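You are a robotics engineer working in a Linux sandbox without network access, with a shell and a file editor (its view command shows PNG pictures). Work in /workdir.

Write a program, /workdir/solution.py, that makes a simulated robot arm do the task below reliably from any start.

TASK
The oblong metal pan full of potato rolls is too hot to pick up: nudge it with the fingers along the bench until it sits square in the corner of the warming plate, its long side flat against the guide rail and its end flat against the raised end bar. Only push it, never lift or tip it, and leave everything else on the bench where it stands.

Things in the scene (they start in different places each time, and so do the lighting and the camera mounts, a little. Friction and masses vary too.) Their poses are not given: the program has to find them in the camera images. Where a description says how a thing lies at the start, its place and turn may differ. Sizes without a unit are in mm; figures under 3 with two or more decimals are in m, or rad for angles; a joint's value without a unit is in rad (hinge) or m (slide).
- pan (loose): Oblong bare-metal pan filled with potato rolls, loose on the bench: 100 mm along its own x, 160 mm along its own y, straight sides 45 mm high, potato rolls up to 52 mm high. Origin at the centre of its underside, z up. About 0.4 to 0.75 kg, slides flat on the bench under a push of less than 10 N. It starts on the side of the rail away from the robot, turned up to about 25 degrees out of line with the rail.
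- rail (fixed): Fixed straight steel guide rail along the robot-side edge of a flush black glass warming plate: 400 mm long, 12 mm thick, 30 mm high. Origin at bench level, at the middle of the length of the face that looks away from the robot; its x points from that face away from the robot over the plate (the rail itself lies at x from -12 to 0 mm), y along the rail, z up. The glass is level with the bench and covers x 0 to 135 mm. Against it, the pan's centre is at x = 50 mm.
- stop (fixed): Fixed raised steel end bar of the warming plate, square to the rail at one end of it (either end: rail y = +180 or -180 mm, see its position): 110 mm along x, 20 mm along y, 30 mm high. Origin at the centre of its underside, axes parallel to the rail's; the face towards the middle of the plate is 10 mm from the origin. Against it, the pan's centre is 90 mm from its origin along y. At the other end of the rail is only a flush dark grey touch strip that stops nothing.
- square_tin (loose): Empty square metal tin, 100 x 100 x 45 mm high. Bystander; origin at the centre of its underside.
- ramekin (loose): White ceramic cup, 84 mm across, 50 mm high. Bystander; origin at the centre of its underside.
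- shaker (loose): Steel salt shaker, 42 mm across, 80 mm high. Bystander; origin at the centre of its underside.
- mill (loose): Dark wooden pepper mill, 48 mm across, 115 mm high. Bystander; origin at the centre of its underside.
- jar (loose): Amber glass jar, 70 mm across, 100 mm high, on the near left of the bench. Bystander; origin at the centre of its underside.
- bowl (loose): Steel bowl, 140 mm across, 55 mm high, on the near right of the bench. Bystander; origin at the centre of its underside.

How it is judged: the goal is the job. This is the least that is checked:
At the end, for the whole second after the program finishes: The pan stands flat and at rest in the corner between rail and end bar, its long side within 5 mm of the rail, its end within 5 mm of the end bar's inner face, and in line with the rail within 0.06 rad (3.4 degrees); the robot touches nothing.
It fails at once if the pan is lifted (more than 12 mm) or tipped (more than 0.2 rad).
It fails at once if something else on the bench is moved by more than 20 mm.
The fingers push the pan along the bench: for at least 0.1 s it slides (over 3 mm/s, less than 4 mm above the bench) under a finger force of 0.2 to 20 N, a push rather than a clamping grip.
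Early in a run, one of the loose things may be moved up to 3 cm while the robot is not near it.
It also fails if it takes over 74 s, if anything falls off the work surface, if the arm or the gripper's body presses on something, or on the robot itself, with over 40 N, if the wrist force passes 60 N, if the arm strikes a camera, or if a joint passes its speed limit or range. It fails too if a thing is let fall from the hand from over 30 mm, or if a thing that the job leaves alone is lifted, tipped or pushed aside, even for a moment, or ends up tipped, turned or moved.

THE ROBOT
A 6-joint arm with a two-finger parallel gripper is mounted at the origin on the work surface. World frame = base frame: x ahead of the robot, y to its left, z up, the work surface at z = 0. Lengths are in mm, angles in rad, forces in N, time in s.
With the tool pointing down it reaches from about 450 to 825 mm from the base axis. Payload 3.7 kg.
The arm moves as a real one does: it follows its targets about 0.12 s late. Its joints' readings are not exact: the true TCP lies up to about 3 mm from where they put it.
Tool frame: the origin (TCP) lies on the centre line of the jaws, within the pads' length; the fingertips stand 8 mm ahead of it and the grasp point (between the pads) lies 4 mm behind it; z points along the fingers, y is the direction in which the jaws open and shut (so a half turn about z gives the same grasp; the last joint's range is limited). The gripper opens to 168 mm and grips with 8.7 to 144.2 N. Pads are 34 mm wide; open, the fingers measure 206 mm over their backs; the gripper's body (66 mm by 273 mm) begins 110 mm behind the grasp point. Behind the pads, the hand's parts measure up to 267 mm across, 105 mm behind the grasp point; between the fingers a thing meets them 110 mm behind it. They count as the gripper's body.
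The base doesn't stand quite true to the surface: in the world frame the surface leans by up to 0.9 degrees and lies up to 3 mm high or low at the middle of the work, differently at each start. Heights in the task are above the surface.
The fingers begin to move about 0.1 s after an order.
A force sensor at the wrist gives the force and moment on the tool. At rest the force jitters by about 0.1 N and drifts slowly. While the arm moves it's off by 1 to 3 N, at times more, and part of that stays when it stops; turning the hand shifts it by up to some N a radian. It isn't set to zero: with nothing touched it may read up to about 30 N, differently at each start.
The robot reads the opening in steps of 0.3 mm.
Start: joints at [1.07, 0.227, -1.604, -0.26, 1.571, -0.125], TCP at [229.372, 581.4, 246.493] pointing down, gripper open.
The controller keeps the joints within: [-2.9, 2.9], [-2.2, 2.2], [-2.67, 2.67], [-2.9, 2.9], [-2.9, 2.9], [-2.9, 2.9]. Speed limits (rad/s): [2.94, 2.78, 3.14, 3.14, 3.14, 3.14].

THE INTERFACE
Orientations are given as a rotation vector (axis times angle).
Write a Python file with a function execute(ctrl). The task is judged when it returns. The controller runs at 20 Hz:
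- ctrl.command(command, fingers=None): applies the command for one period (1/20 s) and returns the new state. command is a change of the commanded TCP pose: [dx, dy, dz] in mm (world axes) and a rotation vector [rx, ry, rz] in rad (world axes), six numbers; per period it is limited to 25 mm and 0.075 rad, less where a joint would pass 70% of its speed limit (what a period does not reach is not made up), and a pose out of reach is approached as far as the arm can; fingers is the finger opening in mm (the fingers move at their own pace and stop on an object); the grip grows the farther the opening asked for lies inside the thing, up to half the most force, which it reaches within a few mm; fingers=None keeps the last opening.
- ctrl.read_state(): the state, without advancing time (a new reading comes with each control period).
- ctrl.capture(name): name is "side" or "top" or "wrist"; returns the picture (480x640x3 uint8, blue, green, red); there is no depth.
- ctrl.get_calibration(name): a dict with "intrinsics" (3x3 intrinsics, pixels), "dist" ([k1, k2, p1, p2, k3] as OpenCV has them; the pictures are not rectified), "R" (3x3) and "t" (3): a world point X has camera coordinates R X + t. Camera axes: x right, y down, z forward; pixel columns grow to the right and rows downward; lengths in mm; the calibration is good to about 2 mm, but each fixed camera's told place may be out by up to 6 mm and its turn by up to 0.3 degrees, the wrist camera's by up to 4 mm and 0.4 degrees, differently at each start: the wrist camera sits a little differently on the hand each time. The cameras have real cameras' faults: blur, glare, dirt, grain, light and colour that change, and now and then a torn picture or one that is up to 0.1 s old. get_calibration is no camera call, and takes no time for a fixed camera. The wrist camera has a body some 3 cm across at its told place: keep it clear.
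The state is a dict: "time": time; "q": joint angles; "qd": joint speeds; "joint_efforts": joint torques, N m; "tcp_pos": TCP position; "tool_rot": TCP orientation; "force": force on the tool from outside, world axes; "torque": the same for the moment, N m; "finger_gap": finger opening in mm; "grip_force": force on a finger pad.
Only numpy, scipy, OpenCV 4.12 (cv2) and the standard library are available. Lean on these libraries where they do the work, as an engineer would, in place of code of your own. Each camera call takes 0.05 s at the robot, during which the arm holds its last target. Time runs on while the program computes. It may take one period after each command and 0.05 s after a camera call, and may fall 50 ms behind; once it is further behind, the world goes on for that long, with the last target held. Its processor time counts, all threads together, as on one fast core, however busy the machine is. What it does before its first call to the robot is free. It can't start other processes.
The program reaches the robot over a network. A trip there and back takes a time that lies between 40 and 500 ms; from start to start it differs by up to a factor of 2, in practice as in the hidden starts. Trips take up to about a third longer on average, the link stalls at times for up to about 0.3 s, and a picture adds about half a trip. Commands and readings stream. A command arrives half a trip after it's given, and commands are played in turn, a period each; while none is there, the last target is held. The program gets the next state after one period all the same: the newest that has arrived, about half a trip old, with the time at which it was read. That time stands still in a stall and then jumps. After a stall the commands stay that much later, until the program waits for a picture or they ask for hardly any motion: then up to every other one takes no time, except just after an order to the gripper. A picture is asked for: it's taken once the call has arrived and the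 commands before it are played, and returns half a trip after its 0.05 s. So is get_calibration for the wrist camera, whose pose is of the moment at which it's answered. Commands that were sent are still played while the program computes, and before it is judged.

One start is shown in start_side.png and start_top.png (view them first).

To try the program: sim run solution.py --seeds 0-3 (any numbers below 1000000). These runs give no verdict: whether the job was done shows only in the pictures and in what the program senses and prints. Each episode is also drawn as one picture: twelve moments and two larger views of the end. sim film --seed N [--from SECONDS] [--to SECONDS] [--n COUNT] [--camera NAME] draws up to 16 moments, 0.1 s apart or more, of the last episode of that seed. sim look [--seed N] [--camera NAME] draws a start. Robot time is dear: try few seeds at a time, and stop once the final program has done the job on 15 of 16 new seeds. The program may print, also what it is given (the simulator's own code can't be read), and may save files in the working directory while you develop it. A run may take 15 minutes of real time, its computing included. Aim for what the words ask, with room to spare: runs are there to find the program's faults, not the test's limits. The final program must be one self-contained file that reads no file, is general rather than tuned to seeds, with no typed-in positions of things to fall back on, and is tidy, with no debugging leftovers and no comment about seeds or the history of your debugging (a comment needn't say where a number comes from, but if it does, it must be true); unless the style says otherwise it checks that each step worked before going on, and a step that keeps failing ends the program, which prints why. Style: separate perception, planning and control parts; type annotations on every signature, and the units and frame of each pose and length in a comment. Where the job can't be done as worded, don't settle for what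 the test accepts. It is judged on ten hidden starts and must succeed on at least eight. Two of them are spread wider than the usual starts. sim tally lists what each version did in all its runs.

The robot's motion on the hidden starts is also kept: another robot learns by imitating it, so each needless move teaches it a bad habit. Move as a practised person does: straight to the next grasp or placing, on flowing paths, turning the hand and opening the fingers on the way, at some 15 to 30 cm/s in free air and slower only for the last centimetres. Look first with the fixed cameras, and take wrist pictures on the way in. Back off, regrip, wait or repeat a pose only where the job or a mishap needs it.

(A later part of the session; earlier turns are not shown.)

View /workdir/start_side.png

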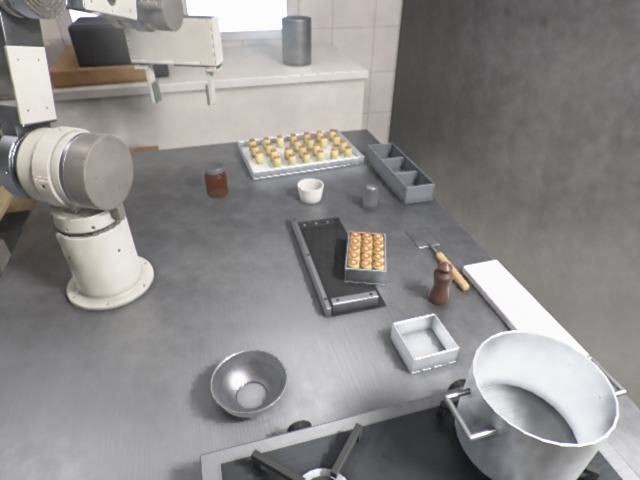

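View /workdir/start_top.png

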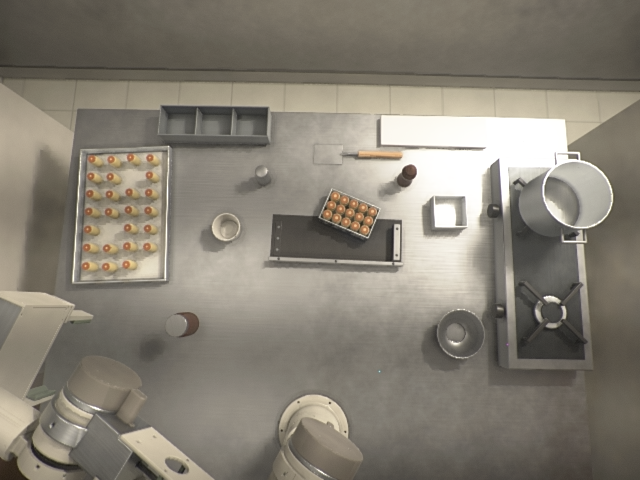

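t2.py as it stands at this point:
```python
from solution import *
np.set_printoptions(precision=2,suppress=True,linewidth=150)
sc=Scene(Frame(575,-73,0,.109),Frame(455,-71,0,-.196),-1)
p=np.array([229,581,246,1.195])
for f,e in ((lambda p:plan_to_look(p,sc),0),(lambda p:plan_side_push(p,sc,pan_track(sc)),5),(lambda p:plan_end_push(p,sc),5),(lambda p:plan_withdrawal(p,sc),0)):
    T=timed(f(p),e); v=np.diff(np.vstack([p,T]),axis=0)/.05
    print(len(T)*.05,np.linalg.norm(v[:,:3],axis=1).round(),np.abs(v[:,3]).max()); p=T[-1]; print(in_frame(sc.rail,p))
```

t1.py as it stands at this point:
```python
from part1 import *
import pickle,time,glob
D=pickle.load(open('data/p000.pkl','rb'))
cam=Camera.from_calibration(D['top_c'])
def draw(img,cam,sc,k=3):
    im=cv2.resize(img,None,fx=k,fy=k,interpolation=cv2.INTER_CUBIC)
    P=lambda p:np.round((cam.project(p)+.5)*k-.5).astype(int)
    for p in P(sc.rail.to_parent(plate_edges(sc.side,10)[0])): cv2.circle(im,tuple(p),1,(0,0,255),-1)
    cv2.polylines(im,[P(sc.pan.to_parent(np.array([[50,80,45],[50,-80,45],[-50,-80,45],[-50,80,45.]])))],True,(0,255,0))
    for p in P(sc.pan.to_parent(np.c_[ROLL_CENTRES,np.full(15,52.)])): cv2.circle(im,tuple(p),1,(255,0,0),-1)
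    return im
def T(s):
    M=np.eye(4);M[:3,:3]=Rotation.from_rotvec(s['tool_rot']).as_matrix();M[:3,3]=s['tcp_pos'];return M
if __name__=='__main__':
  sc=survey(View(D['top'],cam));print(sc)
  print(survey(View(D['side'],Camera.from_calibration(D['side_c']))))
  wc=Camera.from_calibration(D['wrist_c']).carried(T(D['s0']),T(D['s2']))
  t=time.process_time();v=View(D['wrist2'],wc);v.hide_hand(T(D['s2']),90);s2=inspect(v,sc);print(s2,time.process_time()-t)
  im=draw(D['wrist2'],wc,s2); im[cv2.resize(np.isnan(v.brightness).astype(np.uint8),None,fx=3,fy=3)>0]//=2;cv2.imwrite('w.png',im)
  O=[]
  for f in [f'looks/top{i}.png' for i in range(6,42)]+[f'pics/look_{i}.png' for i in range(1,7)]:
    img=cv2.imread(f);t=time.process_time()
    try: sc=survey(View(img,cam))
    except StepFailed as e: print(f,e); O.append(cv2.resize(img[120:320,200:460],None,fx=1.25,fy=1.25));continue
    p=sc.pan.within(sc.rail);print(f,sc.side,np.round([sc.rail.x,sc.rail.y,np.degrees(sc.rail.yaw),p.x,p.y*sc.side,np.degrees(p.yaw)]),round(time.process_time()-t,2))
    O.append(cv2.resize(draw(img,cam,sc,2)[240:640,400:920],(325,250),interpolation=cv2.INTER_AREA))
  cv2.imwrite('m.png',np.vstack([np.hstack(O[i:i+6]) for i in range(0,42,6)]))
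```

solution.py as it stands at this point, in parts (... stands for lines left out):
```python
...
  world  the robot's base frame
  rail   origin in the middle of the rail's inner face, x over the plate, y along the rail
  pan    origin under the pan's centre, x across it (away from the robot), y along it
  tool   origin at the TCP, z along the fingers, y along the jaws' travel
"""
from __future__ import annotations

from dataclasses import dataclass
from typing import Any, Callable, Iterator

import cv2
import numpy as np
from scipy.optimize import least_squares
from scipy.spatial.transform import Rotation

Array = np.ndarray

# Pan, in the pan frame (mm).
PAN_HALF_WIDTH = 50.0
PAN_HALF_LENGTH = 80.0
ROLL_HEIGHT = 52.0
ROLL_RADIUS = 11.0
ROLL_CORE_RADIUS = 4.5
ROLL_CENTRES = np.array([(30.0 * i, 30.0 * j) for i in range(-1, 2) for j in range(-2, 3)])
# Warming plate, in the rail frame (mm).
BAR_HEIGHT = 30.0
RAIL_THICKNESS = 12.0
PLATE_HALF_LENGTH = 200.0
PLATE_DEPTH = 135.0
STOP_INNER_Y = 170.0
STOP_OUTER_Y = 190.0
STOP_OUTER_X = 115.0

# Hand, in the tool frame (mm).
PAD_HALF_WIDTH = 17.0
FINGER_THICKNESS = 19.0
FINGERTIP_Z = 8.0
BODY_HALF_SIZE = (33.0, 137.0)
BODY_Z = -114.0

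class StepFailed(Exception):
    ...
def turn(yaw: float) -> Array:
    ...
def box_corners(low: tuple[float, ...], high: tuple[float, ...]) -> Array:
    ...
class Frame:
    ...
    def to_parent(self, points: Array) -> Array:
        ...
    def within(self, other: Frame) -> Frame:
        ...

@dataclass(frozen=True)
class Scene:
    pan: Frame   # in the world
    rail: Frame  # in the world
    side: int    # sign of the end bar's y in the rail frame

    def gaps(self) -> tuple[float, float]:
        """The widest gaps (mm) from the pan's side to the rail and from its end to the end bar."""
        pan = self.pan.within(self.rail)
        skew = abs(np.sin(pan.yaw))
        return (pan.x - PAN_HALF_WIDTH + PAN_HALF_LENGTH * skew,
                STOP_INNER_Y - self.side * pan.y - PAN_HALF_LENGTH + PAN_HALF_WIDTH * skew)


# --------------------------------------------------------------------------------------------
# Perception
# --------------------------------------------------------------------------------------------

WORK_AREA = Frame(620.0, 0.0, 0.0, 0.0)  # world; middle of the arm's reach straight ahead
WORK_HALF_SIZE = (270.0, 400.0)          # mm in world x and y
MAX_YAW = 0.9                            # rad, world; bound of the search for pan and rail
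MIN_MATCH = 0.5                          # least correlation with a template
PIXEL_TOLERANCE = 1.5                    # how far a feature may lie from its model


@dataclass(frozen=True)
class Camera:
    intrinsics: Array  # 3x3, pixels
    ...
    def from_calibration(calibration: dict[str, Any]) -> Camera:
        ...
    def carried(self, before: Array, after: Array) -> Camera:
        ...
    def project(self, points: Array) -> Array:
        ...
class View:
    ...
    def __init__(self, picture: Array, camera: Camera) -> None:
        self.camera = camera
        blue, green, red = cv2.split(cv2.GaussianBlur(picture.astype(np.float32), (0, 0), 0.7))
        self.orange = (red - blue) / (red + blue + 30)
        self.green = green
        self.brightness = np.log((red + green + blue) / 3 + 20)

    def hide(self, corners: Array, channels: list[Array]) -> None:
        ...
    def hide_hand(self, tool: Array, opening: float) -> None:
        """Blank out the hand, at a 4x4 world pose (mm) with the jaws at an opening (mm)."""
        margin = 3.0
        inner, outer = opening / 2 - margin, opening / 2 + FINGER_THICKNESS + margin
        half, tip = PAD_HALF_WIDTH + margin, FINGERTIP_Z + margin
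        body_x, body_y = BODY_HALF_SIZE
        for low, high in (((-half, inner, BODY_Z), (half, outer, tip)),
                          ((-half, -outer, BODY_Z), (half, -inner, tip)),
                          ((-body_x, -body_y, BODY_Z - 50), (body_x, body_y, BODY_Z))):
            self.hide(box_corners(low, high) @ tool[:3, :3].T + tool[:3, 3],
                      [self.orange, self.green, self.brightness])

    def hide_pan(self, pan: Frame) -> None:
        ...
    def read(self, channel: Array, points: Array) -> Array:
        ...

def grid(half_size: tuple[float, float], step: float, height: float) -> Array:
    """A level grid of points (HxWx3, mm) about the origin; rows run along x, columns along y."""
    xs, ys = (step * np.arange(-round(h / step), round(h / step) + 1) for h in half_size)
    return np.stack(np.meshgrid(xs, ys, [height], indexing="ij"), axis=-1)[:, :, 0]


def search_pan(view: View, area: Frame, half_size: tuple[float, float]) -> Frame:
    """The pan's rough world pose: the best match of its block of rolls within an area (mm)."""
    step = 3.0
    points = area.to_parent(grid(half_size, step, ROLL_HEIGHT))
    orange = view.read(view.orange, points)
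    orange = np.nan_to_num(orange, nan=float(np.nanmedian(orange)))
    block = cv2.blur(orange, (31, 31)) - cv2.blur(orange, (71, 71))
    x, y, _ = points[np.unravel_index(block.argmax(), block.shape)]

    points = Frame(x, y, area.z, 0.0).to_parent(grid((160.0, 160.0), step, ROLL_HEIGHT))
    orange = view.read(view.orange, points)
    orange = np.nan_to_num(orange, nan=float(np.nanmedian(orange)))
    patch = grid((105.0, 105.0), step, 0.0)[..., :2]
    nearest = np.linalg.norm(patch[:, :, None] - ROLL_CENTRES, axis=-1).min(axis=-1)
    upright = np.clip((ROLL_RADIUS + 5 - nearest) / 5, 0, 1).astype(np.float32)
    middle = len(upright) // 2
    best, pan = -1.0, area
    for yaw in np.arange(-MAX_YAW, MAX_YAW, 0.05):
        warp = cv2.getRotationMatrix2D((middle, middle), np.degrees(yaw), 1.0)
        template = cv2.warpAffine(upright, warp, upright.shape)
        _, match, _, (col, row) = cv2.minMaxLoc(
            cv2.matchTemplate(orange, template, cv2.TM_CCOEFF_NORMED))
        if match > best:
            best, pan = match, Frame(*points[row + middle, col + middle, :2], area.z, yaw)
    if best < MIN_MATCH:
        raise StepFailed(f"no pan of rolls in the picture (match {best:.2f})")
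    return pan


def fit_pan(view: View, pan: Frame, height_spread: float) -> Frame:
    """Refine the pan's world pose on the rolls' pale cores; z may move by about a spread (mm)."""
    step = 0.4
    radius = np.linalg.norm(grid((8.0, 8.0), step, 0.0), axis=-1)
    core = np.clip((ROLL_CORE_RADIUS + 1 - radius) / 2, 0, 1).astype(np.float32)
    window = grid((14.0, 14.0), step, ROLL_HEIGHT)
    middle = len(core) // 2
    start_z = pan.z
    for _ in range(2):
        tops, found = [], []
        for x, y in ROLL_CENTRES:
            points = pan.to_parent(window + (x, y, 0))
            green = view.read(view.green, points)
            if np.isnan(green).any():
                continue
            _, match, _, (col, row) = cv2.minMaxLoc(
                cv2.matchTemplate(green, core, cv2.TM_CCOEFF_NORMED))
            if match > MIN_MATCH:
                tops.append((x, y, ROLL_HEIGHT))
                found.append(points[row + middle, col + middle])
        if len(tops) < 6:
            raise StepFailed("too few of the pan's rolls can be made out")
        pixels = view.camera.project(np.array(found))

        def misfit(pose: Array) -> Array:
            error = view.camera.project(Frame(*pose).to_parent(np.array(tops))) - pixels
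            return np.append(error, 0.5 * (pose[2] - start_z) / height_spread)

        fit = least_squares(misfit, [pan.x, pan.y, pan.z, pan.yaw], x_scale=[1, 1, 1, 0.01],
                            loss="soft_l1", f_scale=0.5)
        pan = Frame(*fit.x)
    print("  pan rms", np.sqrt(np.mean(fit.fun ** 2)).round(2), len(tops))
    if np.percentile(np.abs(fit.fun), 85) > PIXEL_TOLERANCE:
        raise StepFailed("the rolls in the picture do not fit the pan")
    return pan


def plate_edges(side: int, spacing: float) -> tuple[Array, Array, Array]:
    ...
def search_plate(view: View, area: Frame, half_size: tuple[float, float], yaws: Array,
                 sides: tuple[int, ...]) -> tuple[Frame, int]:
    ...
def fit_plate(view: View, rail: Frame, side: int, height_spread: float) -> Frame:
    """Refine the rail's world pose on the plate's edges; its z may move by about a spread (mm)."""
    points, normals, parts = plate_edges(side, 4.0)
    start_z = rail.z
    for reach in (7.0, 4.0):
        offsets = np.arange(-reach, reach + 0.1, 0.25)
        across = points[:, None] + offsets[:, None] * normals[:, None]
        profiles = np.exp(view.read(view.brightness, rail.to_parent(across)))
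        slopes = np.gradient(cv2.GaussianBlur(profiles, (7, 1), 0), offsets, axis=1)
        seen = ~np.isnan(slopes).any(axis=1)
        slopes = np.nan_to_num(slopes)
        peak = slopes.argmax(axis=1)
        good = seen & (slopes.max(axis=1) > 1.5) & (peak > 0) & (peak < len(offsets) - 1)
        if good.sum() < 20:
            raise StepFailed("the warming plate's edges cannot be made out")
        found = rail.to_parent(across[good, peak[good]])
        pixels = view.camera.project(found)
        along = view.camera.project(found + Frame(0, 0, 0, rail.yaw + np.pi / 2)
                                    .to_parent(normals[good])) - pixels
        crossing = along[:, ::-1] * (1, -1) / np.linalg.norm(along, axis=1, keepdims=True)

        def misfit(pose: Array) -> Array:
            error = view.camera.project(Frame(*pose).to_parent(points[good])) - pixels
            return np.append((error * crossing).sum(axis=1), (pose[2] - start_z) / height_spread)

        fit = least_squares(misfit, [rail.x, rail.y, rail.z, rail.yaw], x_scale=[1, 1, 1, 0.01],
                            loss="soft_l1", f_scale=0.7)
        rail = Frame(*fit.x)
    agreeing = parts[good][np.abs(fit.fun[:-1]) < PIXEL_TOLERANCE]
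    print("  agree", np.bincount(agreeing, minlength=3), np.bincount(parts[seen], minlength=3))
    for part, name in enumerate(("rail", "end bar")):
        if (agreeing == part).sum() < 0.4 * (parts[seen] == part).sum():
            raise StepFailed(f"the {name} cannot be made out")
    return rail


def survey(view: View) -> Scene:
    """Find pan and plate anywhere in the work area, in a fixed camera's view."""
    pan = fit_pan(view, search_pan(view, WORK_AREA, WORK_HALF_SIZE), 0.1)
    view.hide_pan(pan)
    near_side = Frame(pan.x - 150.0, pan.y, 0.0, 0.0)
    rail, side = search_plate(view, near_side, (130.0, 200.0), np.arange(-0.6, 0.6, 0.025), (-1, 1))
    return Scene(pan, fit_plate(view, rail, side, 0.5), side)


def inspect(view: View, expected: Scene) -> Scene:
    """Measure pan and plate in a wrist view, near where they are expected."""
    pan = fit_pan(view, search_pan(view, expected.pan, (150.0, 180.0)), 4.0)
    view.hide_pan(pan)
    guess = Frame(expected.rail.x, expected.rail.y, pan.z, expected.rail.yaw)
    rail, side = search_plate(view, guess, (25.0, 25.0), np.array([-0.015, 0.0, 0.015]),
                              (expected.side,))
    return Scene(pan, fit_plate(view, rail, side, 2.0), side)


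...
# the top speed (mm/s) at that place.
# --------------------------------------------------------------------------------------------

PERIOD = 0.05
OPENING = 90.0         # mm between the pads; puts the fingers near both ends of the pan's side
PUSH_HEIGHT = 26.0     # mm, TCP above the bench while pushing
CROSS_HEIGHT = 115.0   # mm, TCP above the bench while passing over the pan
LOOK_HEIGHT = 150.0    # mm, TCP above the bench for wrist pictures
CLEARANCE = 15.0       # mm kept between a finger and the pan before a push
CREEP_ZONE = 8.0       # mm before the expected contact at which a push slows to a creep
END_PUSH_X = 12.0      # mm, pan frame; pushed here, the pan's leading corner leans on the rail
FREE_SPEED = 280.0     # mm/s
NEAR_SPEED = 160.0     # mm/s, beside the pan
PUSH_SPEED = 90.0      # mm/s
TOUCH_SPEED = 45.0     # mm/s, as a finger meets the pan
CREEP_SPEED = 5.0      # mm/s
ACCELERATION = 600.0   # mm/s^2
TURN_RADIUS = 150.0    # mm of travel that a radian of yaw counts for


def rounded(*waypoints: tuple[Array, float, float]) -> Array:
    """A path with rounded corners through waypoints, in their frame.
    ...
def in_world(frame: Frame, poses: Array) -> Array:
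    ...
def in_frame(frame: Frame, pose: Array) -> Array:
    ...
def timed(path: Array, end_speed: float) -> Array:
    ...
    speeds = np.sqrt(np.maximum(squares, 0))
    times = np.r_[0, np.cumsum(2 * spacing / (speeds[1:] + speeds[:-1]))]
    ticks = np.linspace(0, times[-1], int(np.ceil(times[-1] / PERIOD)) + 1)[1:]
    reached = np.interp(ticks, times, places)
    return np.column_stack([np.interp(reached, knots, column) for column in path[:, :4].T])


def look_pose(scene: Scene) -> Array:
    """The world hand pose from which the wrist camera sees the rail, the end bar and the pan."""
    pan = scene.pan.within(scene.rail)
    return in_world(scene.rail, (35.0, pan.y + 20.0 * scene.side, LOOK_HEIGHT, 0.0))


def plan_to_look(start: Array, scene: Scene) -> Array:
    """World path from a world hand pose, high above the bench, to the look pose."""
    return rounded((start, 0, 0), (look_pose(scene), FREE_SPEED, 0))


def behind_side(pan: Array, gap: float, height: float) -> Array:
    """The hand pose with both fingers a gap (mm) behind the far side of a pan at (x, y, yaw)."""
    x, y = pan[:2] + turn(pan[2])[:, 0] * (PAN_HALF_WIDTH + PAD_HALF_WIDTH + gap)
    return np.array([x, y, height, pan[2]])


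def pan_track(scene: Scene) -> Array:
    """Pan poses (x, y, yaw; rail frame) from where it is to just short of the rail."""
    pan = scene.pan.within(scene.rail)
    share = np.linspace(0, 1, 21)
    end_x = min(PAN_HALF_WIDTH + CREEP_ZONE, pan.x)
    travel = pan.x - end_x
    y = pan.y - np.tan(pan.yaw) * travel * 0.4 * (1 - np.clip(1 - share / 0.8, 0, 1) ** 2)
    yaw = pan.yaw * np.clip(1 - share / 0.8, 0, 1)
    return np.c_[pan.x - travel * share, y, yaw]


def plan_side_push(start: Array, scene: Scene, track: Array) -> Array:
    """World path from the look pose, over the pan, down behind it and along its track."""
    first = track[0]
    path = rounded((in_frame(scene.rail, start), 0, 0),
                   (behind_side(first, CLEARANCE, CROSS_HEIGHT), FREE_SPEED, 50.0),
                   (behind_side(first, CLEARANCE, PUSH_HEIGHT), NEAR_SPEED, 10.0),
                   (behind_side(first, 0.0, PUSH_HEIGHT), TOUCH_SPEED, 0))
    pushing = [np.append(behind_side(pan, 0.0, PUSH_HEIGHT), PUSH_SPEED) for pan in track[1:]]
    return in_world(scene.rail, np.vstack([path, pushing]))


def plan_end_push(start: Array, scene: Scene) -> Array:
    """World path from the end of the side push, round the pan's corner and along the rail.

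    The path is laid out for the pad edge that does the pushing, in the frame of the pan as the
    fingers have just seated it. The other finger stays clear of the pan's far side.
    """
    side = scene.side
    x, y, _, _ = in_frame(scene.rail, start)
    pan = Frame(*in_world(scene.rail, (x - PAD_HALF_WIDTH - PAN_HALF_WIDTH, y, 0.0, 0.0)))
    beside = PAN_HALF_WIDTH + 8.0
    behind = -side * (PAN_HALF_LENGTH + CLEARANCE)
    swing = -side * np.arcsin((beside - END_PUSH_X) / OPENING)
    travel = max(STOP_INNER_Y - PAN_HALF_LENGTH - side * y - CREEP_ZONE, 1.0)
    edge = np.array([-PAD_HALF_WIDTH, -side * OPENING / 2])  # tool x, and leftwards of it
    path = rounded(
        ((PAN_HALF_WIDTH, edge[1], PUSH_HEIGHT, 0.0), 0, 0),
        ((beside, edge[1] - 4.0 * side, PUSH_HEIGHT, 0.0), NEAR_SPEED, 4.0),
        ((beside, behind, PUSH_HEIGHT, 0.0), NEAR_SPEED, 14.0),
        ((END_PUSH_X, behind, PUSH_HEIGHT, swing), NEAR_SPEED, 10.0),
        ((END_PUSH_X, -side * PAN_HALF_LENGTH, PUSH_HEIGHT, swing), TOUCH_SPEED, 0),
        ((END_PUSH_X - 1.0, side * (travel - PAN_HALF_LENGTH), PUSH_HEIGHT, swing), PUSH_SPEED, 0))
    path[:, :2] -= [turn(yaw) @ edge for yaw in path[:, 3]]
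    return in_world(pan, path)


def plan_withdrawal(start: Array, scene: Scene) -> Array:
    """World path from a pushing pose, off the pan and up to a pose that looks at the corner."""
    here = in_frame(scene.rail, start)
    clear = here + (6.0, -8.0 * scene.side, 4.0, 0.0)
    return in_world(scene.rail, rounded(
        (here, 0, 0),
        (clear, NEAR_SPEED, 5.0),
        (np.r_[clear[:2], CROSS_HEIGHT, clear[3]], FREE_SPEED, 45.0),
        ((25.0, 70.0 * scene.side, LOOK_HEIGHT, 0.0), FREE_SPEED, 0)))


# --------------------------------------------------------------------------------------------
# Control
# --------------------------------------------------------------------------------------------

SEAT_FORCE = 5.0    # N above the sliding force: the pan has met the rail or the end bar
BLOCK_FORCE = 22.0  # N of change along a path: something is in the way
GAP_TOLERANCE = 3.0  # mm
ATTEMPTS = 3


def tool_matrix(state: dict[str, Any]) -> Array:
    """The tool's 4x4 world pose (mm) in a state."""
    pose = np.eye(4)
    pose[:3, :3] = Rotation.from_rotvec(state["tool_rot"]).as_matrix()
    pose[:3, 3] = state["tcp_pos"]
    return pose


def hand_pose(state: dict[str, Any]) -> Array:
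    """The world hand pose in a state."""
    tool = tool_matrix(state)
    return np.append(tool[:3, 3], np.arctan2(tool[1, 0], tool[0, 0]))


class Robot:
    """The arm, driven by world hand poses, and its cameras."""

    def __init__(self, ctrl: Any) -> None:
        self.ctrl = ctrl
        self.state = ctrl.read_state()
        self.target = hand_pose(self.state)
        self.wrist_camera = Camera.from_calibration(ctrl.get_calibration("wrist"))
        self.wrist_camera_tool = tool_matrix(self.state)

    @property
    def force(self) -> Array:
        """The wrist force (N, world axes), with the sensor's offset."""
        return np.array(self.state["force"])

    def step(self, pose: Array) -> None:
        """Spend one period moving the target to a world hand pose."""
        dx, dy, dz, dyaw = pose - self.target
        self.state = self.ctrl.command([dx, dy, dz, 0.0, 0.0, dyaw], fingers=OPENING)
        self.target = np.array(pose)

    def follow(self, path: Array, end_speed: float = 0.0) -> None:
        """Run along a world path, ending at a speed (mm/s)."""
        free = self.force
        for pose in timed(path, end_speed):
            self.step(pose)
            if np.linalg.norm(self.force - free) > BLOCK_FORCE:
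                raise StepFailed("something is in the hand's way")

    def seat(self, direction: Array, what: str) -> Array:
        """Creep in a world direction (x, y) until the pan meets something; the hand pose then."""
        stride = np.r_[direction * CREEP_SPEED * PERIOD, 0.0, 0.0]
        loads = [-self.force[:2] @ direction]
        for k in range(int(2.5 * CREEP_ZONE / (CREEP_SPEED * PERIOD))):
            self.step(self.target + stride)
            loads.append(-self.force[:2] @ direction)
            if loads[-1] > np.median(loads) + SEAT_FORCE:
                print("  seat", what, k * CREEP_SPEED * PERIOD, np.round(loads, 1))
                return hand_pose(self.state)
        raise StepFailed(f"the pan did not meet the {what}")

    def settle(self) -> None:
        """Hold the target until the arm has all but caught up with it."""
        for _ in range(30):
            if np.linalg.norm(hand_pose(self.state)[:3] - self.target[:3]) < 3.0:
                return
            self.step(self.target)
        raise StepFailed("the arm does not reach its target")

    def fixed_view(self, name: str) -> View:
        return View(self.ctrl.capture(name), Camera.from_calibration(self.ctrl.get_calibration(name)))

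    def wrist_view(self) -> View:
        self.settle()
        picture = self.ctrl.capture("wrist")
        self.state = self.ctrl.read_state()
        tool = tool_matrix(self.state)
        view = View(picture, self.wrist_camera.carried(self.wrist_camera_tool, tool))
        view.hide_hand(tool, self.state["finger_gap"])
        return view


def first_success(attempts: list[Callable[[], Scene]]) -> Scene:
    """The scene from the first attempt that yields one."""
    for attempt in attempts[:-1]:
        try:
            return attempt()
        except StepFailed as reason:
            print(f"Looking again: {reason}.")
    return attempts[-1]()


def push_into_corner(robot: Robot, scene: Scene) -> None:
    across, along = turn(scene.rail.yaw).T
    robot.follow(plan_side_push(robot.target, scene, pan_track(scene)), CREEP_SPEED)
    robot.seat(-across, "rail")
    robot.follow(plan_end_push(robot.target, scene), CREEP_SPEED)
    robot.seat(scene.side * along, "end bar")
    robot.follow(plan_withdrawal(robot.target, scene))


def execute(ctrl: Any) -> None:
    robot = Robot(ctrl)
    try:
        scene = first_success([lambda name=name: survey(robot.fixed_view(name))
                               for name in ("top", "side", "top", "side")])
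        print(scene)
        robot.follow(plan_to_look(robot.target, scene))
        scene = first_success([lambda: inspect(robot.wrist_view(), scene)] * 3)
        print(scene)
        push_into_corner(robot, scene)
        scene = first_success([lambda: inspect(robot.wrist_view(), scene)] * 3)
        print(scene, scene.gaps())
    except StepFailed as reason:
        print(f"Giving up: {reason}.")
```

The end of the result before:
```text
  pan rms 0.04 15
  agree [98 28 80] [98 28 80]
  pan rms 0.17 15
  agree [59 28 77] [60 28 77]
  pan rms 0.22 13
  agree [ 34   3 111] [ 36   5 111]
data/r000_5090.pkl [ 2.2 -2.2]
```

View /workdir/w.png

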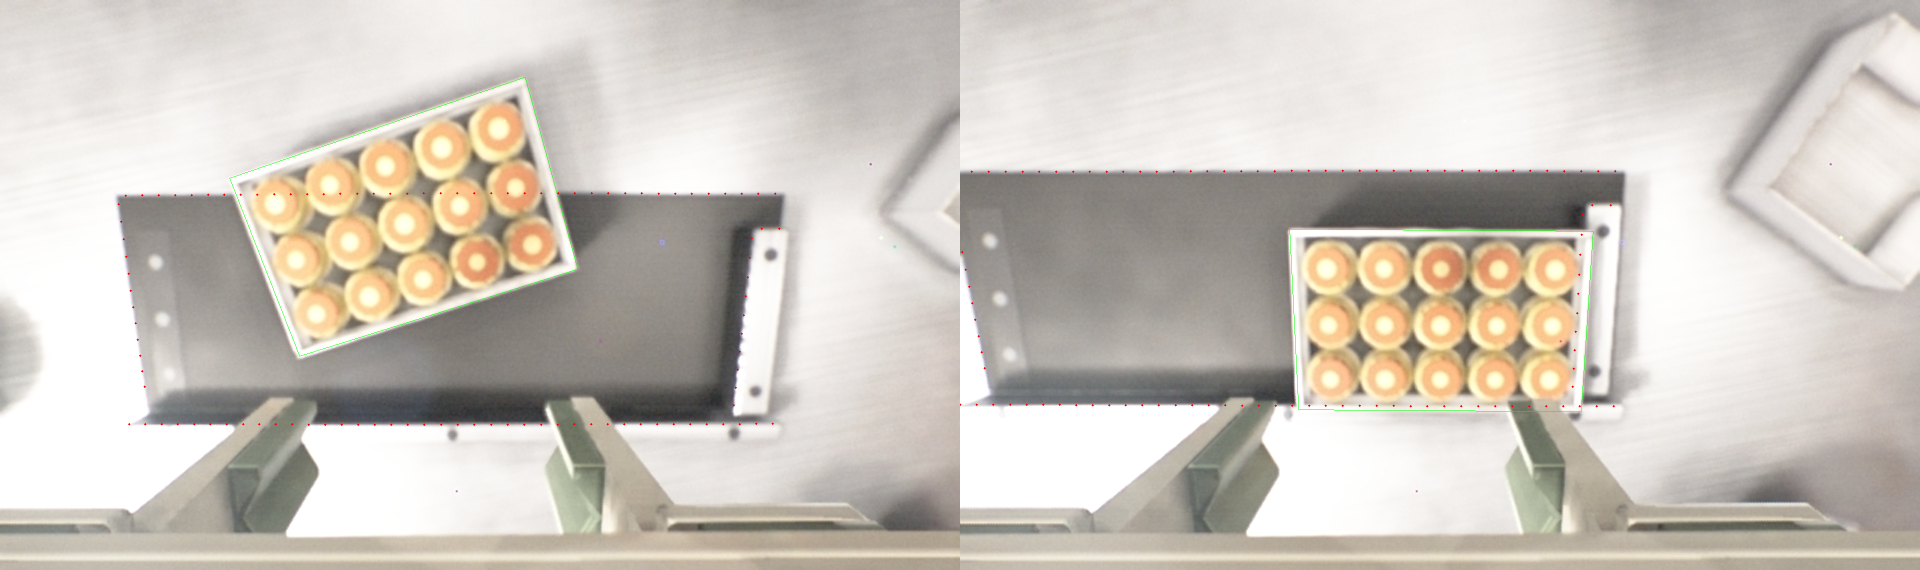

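```bash
cd /workdir; cat > fk.py <<'E'
import pickle,glob,numpy as np
from solution import *
S=[s for k,a,s in pickle.load(open(glob.glob('data/r000*')[0],'rb')) if k=='cmd']
q=np.array([s['q'] for s in S]);p=np.array([s['tcp_pos'] for s in S]);r=np.hypot(p[:,0],p[:,1])
print(r.min(),q.min(0),q.max(0))
for sg in (1,-1):
    A=np.c_[np.ones(len(q)),np.sin(q[:,1]),np.cos(q[:,1]),np.sin(q[:,1]+sg*q[:,2]),np.cos(q[:,1]+sg*q[:,2])]
    rr=p[:,0]*np.cos(q[:,0])+p[:,1]*np.sin(q[:,0])
    for y in (rr,p[:,2]):
        c=np.linalg.lstsq(A,y,rcond=None)[0];print(sg,c.round(1),np.std(A@c-y))
i=r.argmin();print(p[i],q[i])
D=pickle.load(open('data/p000.pkl','rb'));cam=Camera.from_calibration(D['top_c'])
import io,contextlib
acc=[]
for f in glob.glob('looks/*.png'):
    img=cv2.imread(f)
    with contextlib.redirect_stdout(io.StringIO()): sc=survey(View(img,cam))
    g=grid((250,450),1.,0.)[::-1,::-1]+(150,0,0)
    im=cv2.remap(img,cam.project(sc.rail.to_parent(g)).astype(np.float32),None,1).astype(np.float32).mean(2)
    acc.append(im/cv2.medianBlur(im.astype(np.uint8),151))
m=np.clip(np.min(acc,0)*255,0,255).astype(np.uint8)
for x in range(0,401,50): cv2.putText(m,str(x),(0,400-x),0,.4,255)
for y in range(-400,401,100): cv2.putText(m,'|%d'%y,(450-y,490),0,.4,0)
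cv2.imwrite('m.png',cv2.resize(m,None,fx=1.6,fy=1.6))
E
python3 fk.py
```

View /workdir/m.png

```text
431.25999331545705 [-0.45703265 -0.31532261 -2.32271366 -1.01062534  1.56998896 -0.71525164] [ 1.06990568  0.65967178 -1.60420154 -0.25952005  1.57605481 -0.01463372]
1 [311.3  39.4 374.4  90.3 207.1] 5.019020797246965
1 [-103.6 -560.   280.2 -149.1  253.7] 2.7400932605605166
-1 [ 2.257e+02  3.331e+02 -3.000e-01  3.297e+02 -3.800e+00] 0.49916168329953026
-1 [  0.8  -1.2 334.4   3.  322.8] 0.376677237578099
[397.72360983 166.7366547  188.01053162] [ 0.21509798 -0.31435951 -2.31319738 -0.43163524  1.57080586 -0.09764616]
```

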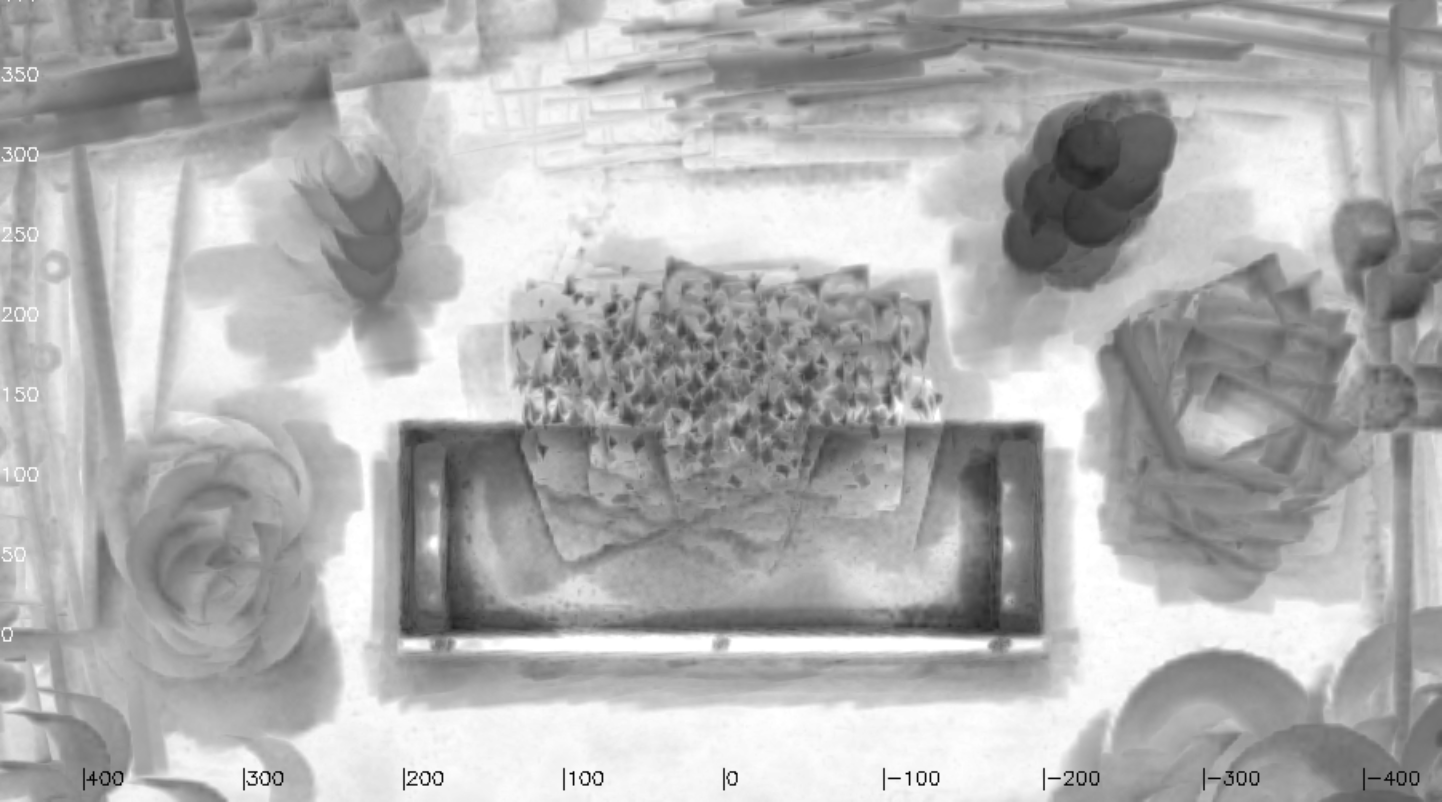

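```bash
cd /workdir; python3 - <<'E'
s=open('part1.py').read()
import re
s=re.sub(r'\n *print\("  .*','',s)
s=s.replace('Callable, Iterator','Callable, TypeVar').replace('Array = np.ndarray\n','Array = np.ndarray\nResult = TypeVar("Result")\n')
s=s.replace('self.green = green','self.paleness = green + blue').replace('self.green, ','self.paleness, ')
s=s.replace('green = view.read(view.green, points)','patch = view.read(view.paleness, points)').replace('np.isnan(green)','np.isnan(patch)').replace('matchTemplate(green,','matchTemplate(patch,')
s=s.replace('''        if (agreeing == part).sum() < 0.4 * (parts[seen] == part).sum():''','''        if (agreeing == part).sum() < max(6, 0.5 * (parts[seen] == part).sum()):''')
a=s.index('def search_pan'); b=s.index('    patch = grid((105')
s=s[:a]+'''def orange_map(view: View, points: Array) -> Array:
    """How orange the view is at world points (HxWx3, mm); hidden ones read as background."""
    orange = view.read(view.orange, points)
    return np.nan_to_num(orange, nan=float(np.nanmedian(orange)))


def spot_rolls(view: View) -> Frame:
    """The world place of the densest pan-sized patch of orange in the work area."""
    points = WORK_AREA.to_parent(grid(WORK_HALF_SIZE, 5.0, ROLL_HEIGHT))
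    orange = orange_map(view, points)
    block = cv2.blur(orange, (19, 19)) - cv2.blur(orange, (43, 43))
    x, y, _ = points[np.unravel_index(block.argmax(), block.shape)]
    return Frame(x, y, 0.0, 0.0)


def search_pan(view: View, guess: Frame, yaw_range: float) -> Frame:
    """The pan's rough world pose: the best match of its rolls within 60 mm and a range (rad)."""
    step = 3.0
    points = guess.to_parent(grid((165.0, 165.0), step, ROLL_HEIGHT))
    orange = orange_map(view, points)
'''+s[b:]
s=s.replace('best, pan = -1.0, area','best, pan = -1.0, guess').replace('np.arange(-MAX_YAW, MAX_YAW, 0.05)','np.arange(-yaw_range, yaw_range + 0.01, 0.05)')
s=s.replace('''            best, pan = match, Frame(*points[row + middle, col + middle, :2], area.z, yaw)''','''            x, y, _ = points[row + middle, col + middle]
            best, pan = match, Frame(x, y, guess.z, guess.yaw + yaw)''')
s=s.replace('MAX_YAW = 0.9                            # rad, world; bound of the search for pan and rail\n','')
s=s.replace('search_pan(view, WORK_AREA, WORK_HALF_SIZE)','search_pan(view, spot_rolls(view), 1.0)')
s=s.replace('''def inspect(''','''def measure_pan(view: View, expected: Frame) -> Frame:
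    """The pan's world pose from a wrist view, near an expected one."""
    return fit_pan(view, search_pan(view, expected, 0.5), 4.0)


def measure_scene(''').replace('pan = fit_pan(view, search_pan(view, expected.pan, (150.0, 180.0)), 4.0)','pan = measure_pan(view, expected.pan)')
s=s.replace('''    def gaps(self)''','''    def seated_pan(self) -> Frame:
        """The world pose of the pan once it sits in the corner."""
        centre = np.array([PAN_HALF_WIDTH, self.side * SEATED_Y, 0.0])
        return Frame(*self.rail.to_parent(centre), self.rail.yaw)

    def gaps(self)''').replace('STOP_INNER_Y - self.side * pan.y - PAN_HALF_LENGTH +','SEATED_Y - self.side * pan.y +')
s=s.replace('STOP_OUTER_X = 115.0\n','STOP_OUTER_X = 115.0\nSEATED_Y = STOP_INNER_Y - PAN_HALF_LENGTH\n')
open('part1.py','w').write(s)

s=open('part2.py').read()
s=s.replace('LOOK_HEIGHT = 150.0','LOOK_HEIGHT = 140.0').replace('CREEP_ZONE = 8.0 ','CREEP_ZONE = 10.0').replace('CREEP_SPEED = 5.0 ','CREEP_SPEED = 10.0')
s=s.replace('''FREE_SPEED =''','''END_PUSH_LEAN = 1.5    # mm that the end push closes in on the rail, so as not to leave it
DRIFT_ANGLES = (-0.6, 0.3)  # rad; how far the side push may slant from and to the end bar
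INNER_REACH = 500.0    # mm from the base axis, for the bend of the way in
FREE_SPEED =''',1)
a=s.index('def look_pose'); b=s.index('def behind_side')
s=s[:a]+'''def plan_way_in(start: Array, scene: Scene) -> Array:
    """World path from a high world hand pose to one that looks at rail, end bar and pan."""
    pan = scene.pan.within(scene.rail)
    look = in_world(scene.rail, (50.0, pan.y / 2 + 10.0 * scene.side, LOOK_HEIGHT, 0.0))
    middle = (start + look) / 2
    middle[:2] *= max(1.0, INNER_REACH / np.linalg.norm(middle[:2]))
    return rounded((start, 0, 0), (middle, FREE_SPEED, np.inf), (look, FREE_SPEED, 0))


def plan_new_viewpoint(start: Array) -> Array:
    """World path to a higher world hand pose, from which glare falls elsewhere."""
    return rounded((start, 0, 0), (start + (-25.0, 0.0, 50.0, 0.0), FREE_SPEED, 0))


'''+s[b:]
a=s.index('def pan_track'); b=s.index('# ----',s.index('def plan_withdrawal'))
s=s[:a]+'''def pan_track(scene: Scene) -> Array:
    """Pan poses (x, y, yaw; mm and rad, rail frame) from where it is to just short of the rail.

    The pan turns into line as it goes, and the pads' friction lets it drift a little sideways,
    towards a place near the end bar.
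    """
    pan = scene.pan.within(scene.rail)
    share = np.linspace(0, 1, 31)
    last_x = PAN_HALF_WIDTH + CREEP_ZONE
    x = np.linspace(max(pan.x, last_x + 1.0), last_x, len(share))
    yaw = pan.yaw * (1 + np.cos(np.pi * np.minimum(share / 0.9, 1))) / 2
    fade = np.minimum(1, 4 * (1 - share))
    outline = np.array([(1, 1), (1, -1), (-1, -1), (-1, 1)]) * (PAN_HALF_WIDTH, PAN_HALF_LENGTH)
    bar_tip = np.array([(STOP_OUTER_X - 5, STOP_INNER_Y), (STOP_OUTER_X, STOP_INNER_Y),
                        (STOP_OUTER_X, STOP_OUTER_Y)]) * (1, scene.side)
    for drift in np.linspace(DRIFT_ANGLES[1], DRIFT_ANGLES[0], 19):
        sideways = np.tan(scene.side * drift * fade - yaw) * (x[0] - x[1])
        track = np.c_[x, pan.y + np.cumsum(sideways) - sideways[0], yaw]
        room = min(-cv2.pointPolygonTest(np.float32(outline @ turn(pose[2]).T + pose[:2]),
                                         tuple(corner), True)
                   for pose in track[1:] for corner in bar_tip)
        if room > 10.0 and scene.side * track[-1, 1] < SEATED_Y - 2 * CREEP_ZONE:
            return track
    if room < 1.0 or scene.side * track[-1, 1] > SEATED_Y + 2.0:
        raise StepFailed("the end bar stands between the pan and the rail")
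    return track


def plan_side_push(start: Array, scene: Scene) -> Array:
    """World path from a world hand pose over the pan, down behind it and along its track."""
    track = pan_track(scene)
    path = rounded((in_frame(scene.rail, start), 0, 0),
                   (behind_side(track[0], CLEARANCE, CROSS_HEIGHT), FREE_SPEED, 50.0),
                   (behind_side(track[0], CLEARANCE, PUSH_HEIGHT), NEAR_SPEED, 10.0),
                   (behind_side(track[0], 0.0, PUSH_HEIGHT), TOUCH_SPEED, 0))
    pushing = [np.append(behind_side(pan, 0.0, PUSH_HEIGHT), PUSH_SPEED) for pan in track[1:]]
    return in_world(scene.rail, np.vstack([path, pushing]))


def plan_end_push(start: Array, contact: Array, scene: Scene) -> Array:
    """World path off the pan's side, round its corner and along the rail, short of the end bar.

    start is the world hand pose commanded, contact the one at which the pan met the rail. The
    path is laid out in the pan frame for the pad edge that pushes; the hand turns about that
    edge so that the other finger stays clear of the pan's side.
    """
    side = scene.side
    x, y, _, _ = in_frame(scene.rail, contact)
    pan = Frame(*in_world(scene.rail, (x - PAD_HALF_WIDTH - PAN_HALF_WIDTH, y, 0.0, 0.0)))
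    edge = np.array([-PAD_HALF_WIDTH, -side * OPENING / 2])  # from the TCP, at yaw 0
    beside = PAN_HALF_WIDTH + 8.0
    swing = -side * np.arcsin((beside - END_PUSH_X) / OPENING)
    last = SEATED_Y - side * y - CREEP_ZONE - PAN_HALF_LENGTH
    touch = min(-PAN_HALF_LENGTH, last - 2.0)
    behind = touch - CLEARANCE
    path = rounded(
        (in_frame(pan, start) + (*edge, 0.0, 0.0), 0, 0),
        ((beside, edge[1], PUSH_HEIGHT, 0.0), NEAR_SPEED, 6.0),
        ((beside, side * behind, PUSH_HEIGHT, swing / 2), NEAR_SPEED, 22.0),
        ((END_PUSH_X, side * behind, PUSH_HEIGHT, swing), NEAR_SPEED, 14.0),
        ((END_PUSH_X, side * touch, PUSH_HEIGHT, swing), TOUCH_SPEED, 0),
        ((END_PUSH_X - END_PUSH_LEAN, side * last, PUSH_HEIGHT, swing), PUSH_SPEED, 0))
    path[:, :2] -= [turn(yaw) @ edge for yaw in path[:, 3]]
    return in_world(pan, path)


def plan_withdrawal(start: Array, contact: Array, heading: Array, scene: Scene) -> Array:
    """World path straight back from a contact, then up to a pose that looks at the corner.

    start is the world hand pose commanded, contact the one reached, and heading the world
    direction (unit, x y z) in which the hand was going.
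    """
    clear = contact - np.append(9.0 * heading, 0.0)
    above = np.r_[clear[:2], scene.rail.z + CROSS_HEIGHT, clear[3]]
    look = in_world(scene.rail, (40.0, 40.0 * scene.side, LOOK_HEIGHT, 0.0))
    return rounded((start, 0, 0), (clear, NEAR_SPEED, 6.0), (above, FREE_SPEED, 40.0),
                   (look, FREE_SPEED, 0))


'''+s[b:]
s=s.replace('''SEAT_FORCE = 5.0    # N above the sliding force: the pan has met the rail or the end bar
BLOCK_FORCE = 22.0  # N of change along a path: something is in the way
GAP_TOLERANCE = 3.0  # mm
''','''SEAT_FORCE = 4.0     # N above the sliding force: the pan has met the rail or the end bar
BLOCK_FORCE = 16.0   # N against the motion: more than the sliding pan can account for
GAP_TOLERANCE = 3.0  # mm, from the pan to the rail and to the end bar
''')
a=s.index('class Robot')
s=s[:a]+'''class Robot:
    """The arm, driven by world hand poses, and its cameras."""

    def __init__(self, ctrl: Any) -> None:
        self.ctrl = ctrl
        self.state = ctrl.read_state()
        self.target = hand_pose(self.state)
        self.heading = np.zeros(3)  # world direction of the target's last move
        self.force_offset = np.array(self.state["force"])  # N, world axes
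        self.wrist_camera = Camera.from_calibration(ctrl.get_calibration("wrist"))
        self.calibrated_at = tool_matrix(self.state)

    @property
    def pose(self) -> Array:
        """The world hand pose last reported."""
        return hand_pose(self.state)

    @property
    def resistance(self) -> float:
        """The force (N) against the hand's motion."""
        return float((self.force_offset - self.state["force"]) @ self.heading)

    def step(self, pose: Array) -> None:
        """Spend one period moving the target to a world hand pose."""
        move = pose - self.target
        self.state = self.ctrl.command([*move[:3], 0.0, 0.0, move[3]], fingers=OPENING)
        self.target = np.array(pose)
        if np.linalg.norm(move[:3]) > 1e-3:
            self.heading = move[:3] / np.linalg.norm(move[:3])

    def follow(self, path: Array, end_speed: float = 0.0) -> None:
        """Run along a world path, ending at a speed (mm/s)."""
        for pose in timed(path, end_speed):
            self.step(pose)
            if self.resistance > BLOCK_FORCE:
                raise StepFailed("something is in the hand's way")

    def seat(self, direction: Array, obstacle: str) -> None:
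        """Creep in a world direction (unit, x y) until the pan is felt to meet the obstacle."""
        stride = np.r_[direction * CREEP_SPEED * PERIOD, 0.0, 0.0]
        start = self.target
        loads: list[float] = []
        for _ in range(int(8.0 / PERIOD)):
            read_at = self.state["time"]
            self.step(self.target + stride)
            if self.state["time"] == read_at:  # the link has stalled: don't press on blindly
                self.step(self.target)
            loads.append(self.resistance)
            if loads[-1] > min(np.median(loads) + SEAT_FORCE, BLOCK_FORCE):
                return
            if np.linalg.norm(self.target - start) > 3 * CREEP_ZONE:
                break
        raise StepFailed(f"the pan did not meet the {obstacle}")

    def settle(self) -> None:
        """Hold the target until the arm has all but caught up with it."""
        for _ in range(int(2.0 / PERIOD)):
            if np.linalg.norm(self.pose[:3] - self.target[:3]) < 2.0:
                return
            self.step(self.target)
        raise StepFailed("the arm does not reach its target")

    def fixed_view(self, name: str) -> View:
        camera = Camera.from_calibration(self.ctrl.get_calibration(name))
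        return View(self.ctrl.capture(name), camera)

    def wrist_view(self) -> View:
        """A wrist view from rest in free air, where the force sensor is zeroed as well."""
        self.settle()
        picture = self.ctrl.capture("wrist")
        self.state = self.ctrl.read_state()
        self.force_offset = np.array(self.state["force"])
        tool = tool_matrix(self.state)
        view = View(picture, self.wrist_camera.carried(self.calibrated_at, tool))
        view.hide_hand(tool, self.state["finger_gap"])
        return view


def look_from_afar(robot: Robot) -> Scene:
    """The scene from the first fixed camera that makes it out."""
    for name in ("top", "side", "top", "side"):
        try:
            return survey(robot.fixed_view(name))
        except StepFailed as reason:
            print(f"The {name} picture is of no use: {reason}.")
    raise StepFailed("the fixed cameras do not show the pan and the warming plate")


def look_closely(robot: Robot, measure: Callable[[View], Result]) -> Result:
    """A measurement in a wrist view; if it fails twice, the hand tries another viewpoint."""
    for attempt in range(4):
        if attempt == 2:
            robot.follow(plan_new_viewpoint(robot.target))
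        try:
            return measure(robot.wrist_view())
        except StepFailed as reason:
            print(f"The wrist picture is of no use: {reason}.")
    raise StepFailed("the wrist camera does not show the pan and the warming plate")


def push_into_corner(robot: Robot, scene: Scene) -> None:
    """Push the pan to the rail and along it to the end bar; withdraw, whatever comes of it."""
    across, along = turn(scene.rail.yaw).T
    side_push = plan_side_push(robot.target, scene)
    try:
        robot.follow(side_push, CREEP_SPEED)
        robot.seat(-across, "rail")
        robot.follow(plan_end_push(robot.target, robot.pose, scene), CREEP_SPEED)
        robot.seat(scene.side * along, "end bar")
    except StepFailed as reason:
        print(f"The push was broken off: {reason}.")
    robot.follow(plan_withdrawal(robot.target, robot.pose, robot.heading, scene))


def find_pan_again(view: View, scene: Scene) -> Frame:
    """The pan's world pose after a push: in the corner, or else wherever its rolls show."""
    try:
        return measure_pan(view, scene.seated_pan())
    except StepFailed:
        return measure_pan(view, replace(spot_rolls(view), z=scene.rail.z, yaw=scene.rail.yaw))


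def do_job(robot: Robot) -> None:
    rough = look_from_afar(robot)
    robot.follow(plan_way_in(robot.target, rough))
    scene = look_closely(robot, lambda view: measure_scene(view, rough))
    for _ in range(ATTEMPTS):
        push_into_corner(robot, scene)
        scene = replace(scene, pan=look_closely(robot, lambda view: find_pan_again(view, scene)))
        to_rail, to_bar = scene.gaps()
        print(f"The pan is {to_rail:.1f} mm from the rail and {to_bar:.1f} mm from the end bar, "
              f"{scene.pan.within(scene.rail).yaw:+.3f} rad out of line.")
        if max(to_rail, to_bar) < GAP_TOLERANCE:
            return
    raise StepFailed(f"the pan is not in the corner after {ATTEMPTS} tries")


def execute(ctrl: Any) -> None:
    try:
        do_job(Robot(ctrl))
        print("Done: the pan sits in the corner.")
    except StepFailed as reason:
        print(f"Giving up: {reason}.")
'''
open('part2.py','w').write(s)
E
sed -i 's/import dataclass$/import dataclass, replace/' part1.py
cat part1.py part2.py > solution.py; cat solution.py tail.py > dev.py
cat > t2.py <<'E'
from solution import *
import time
np.set_printoptions(precision=2,suppress=True,linewidth=150)
sc=Scene(Frame(575,-73,0,.109),Frame(455,-71,0,-.196),-1)
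p=np.array([229,581,246,1.195])
for f,e in ((lambda p:plan_way_in(p,sc),0),(lambda p:plan_side_push(p,sc),10),(lambda p:plan_end_push(p,p,sc),10),(lambda p:plan_withdrawal(p,p,np.array([-.2,-.98,0]),sc),0)):
    t=time.time();T=timed(f(p),e);t=time.time()-t; v=np.diff(np.vstack([p,T]),axis=0)/.05
    print(t,len(T)*.05,np.linalg.norm(v[:,:3],axis=1).round(),np.abs(v[:,3]).max()); p=T[-1]; print(in_frame(sc.rail,p))
for x,y,a in [(165,50,.44),(165,50,-.44),(165,-50,.44),(115,50,-.44),(140,80,-.44),(140,80,.44),(190,95,0),(190,95,-.3),(165,90,0),(54,89,0.02),(51,80,0),(85,0,.44),(52,91,0)]:
    try: print((x,y,a),pan_track(Scene(Frame(x,y,0,a),Frame(0,0,0,0),1))[-1])
    except StepFailed as e: print((x,y,a),e)
E
python3 t2.py
```

```text
0.0020792484283447266 3.2 [ 14.  43.  71.  99. 128. 156. 184. 213. 241. 264. 267. 267. 267. 267. 267. 267. 267. 267. 267. 267. 267. 267. 267. 267. 267. 267. 267. 267. 267.
 267. 267. 267. 267. 267. 267. 267. 267. 267. 267. 267. 268. 268. 268. 268. 268. 268. 268. 268. 268. 268. 268. 268. 268. 268. 266. 242. 214. 185.
 157. 128. 100.  71.  43.  14.] 0.5224945014300353
[ 50.    0.7 140.    0. ]
0.005446195602416992 2.75 [ 14.  43.  71.  99. 128. 156. 185. 213. 242. 265. 267. 266. 248. 220. 192. 171. 159. 154. 158. 170. 186. 166. 159. 159. 156. 131. 101.  72.  59.
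  62.  46.  45.  45.  48.  74.  84.  79.  75.  71.  69.  67.  65.  65.  64.  64.  65.  66.  67.  70.  73.  79.  83.  80.  54.  25.] 0.524556920876809
[127.    -3.22  26.     0.  ]
0.006043195724487305 2.3000000000000003 [ 15.  44.  53.  46.  61.  83. 107. 126. 129. 129. 129. 122. 105.  86.  80.  86. 103. 108. 101.  81.  60.  45.  47.  52.  44.  44.  44.  57.  83.
  89.  89.  89.  89.  89.  89.  89.  89.  89.  89.  89.  89.  89.  89.  81.  54.  24.] 0.7653603863584829
[108.11 -29.99  26.     0.54]
0.0010111331939697266 1.4500000000000002 [ 14.  43.  59.  45.  55.  83. 111. 140. 168. 197. 219. 198. 172. 152. 137. 129. 126. 130. 141. 158. 165. 146. 126. 107.  87.  68.  49.  29.  10.] 1.1761528781535018
[ 40. -40. 140.   0.]
(165, 50, 0.44) [60.   57.12  0.  ]
(165, 50, -0.44) [60.   66.05 -0.  ]
(165, -50, 0.44) [ 60.   -42.88   0.  ]
(115, 50, -0.44) [60.   68.92 -0.  ]
(140, 80, -0.44) the end bar stands between the pan and the rail
(140, 80, 0.44) [60.   67.77  0.  ]
(190, 95, 0) [60.   19.43  0.  ]
(190, 95, -0.3) [60.   41.33 -0.  ]
(165, 90, 0) [60.   28.96  0.  ]
(54, 89, 0.02) the end bar stands between the pan and the rail
(51, 80, 0) [60.   79.42  0.  ]
(85, 0, 0.44) [60.   1.7  0. ]
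(52, 91, 0) the end bar stands between the pan and the rail
```

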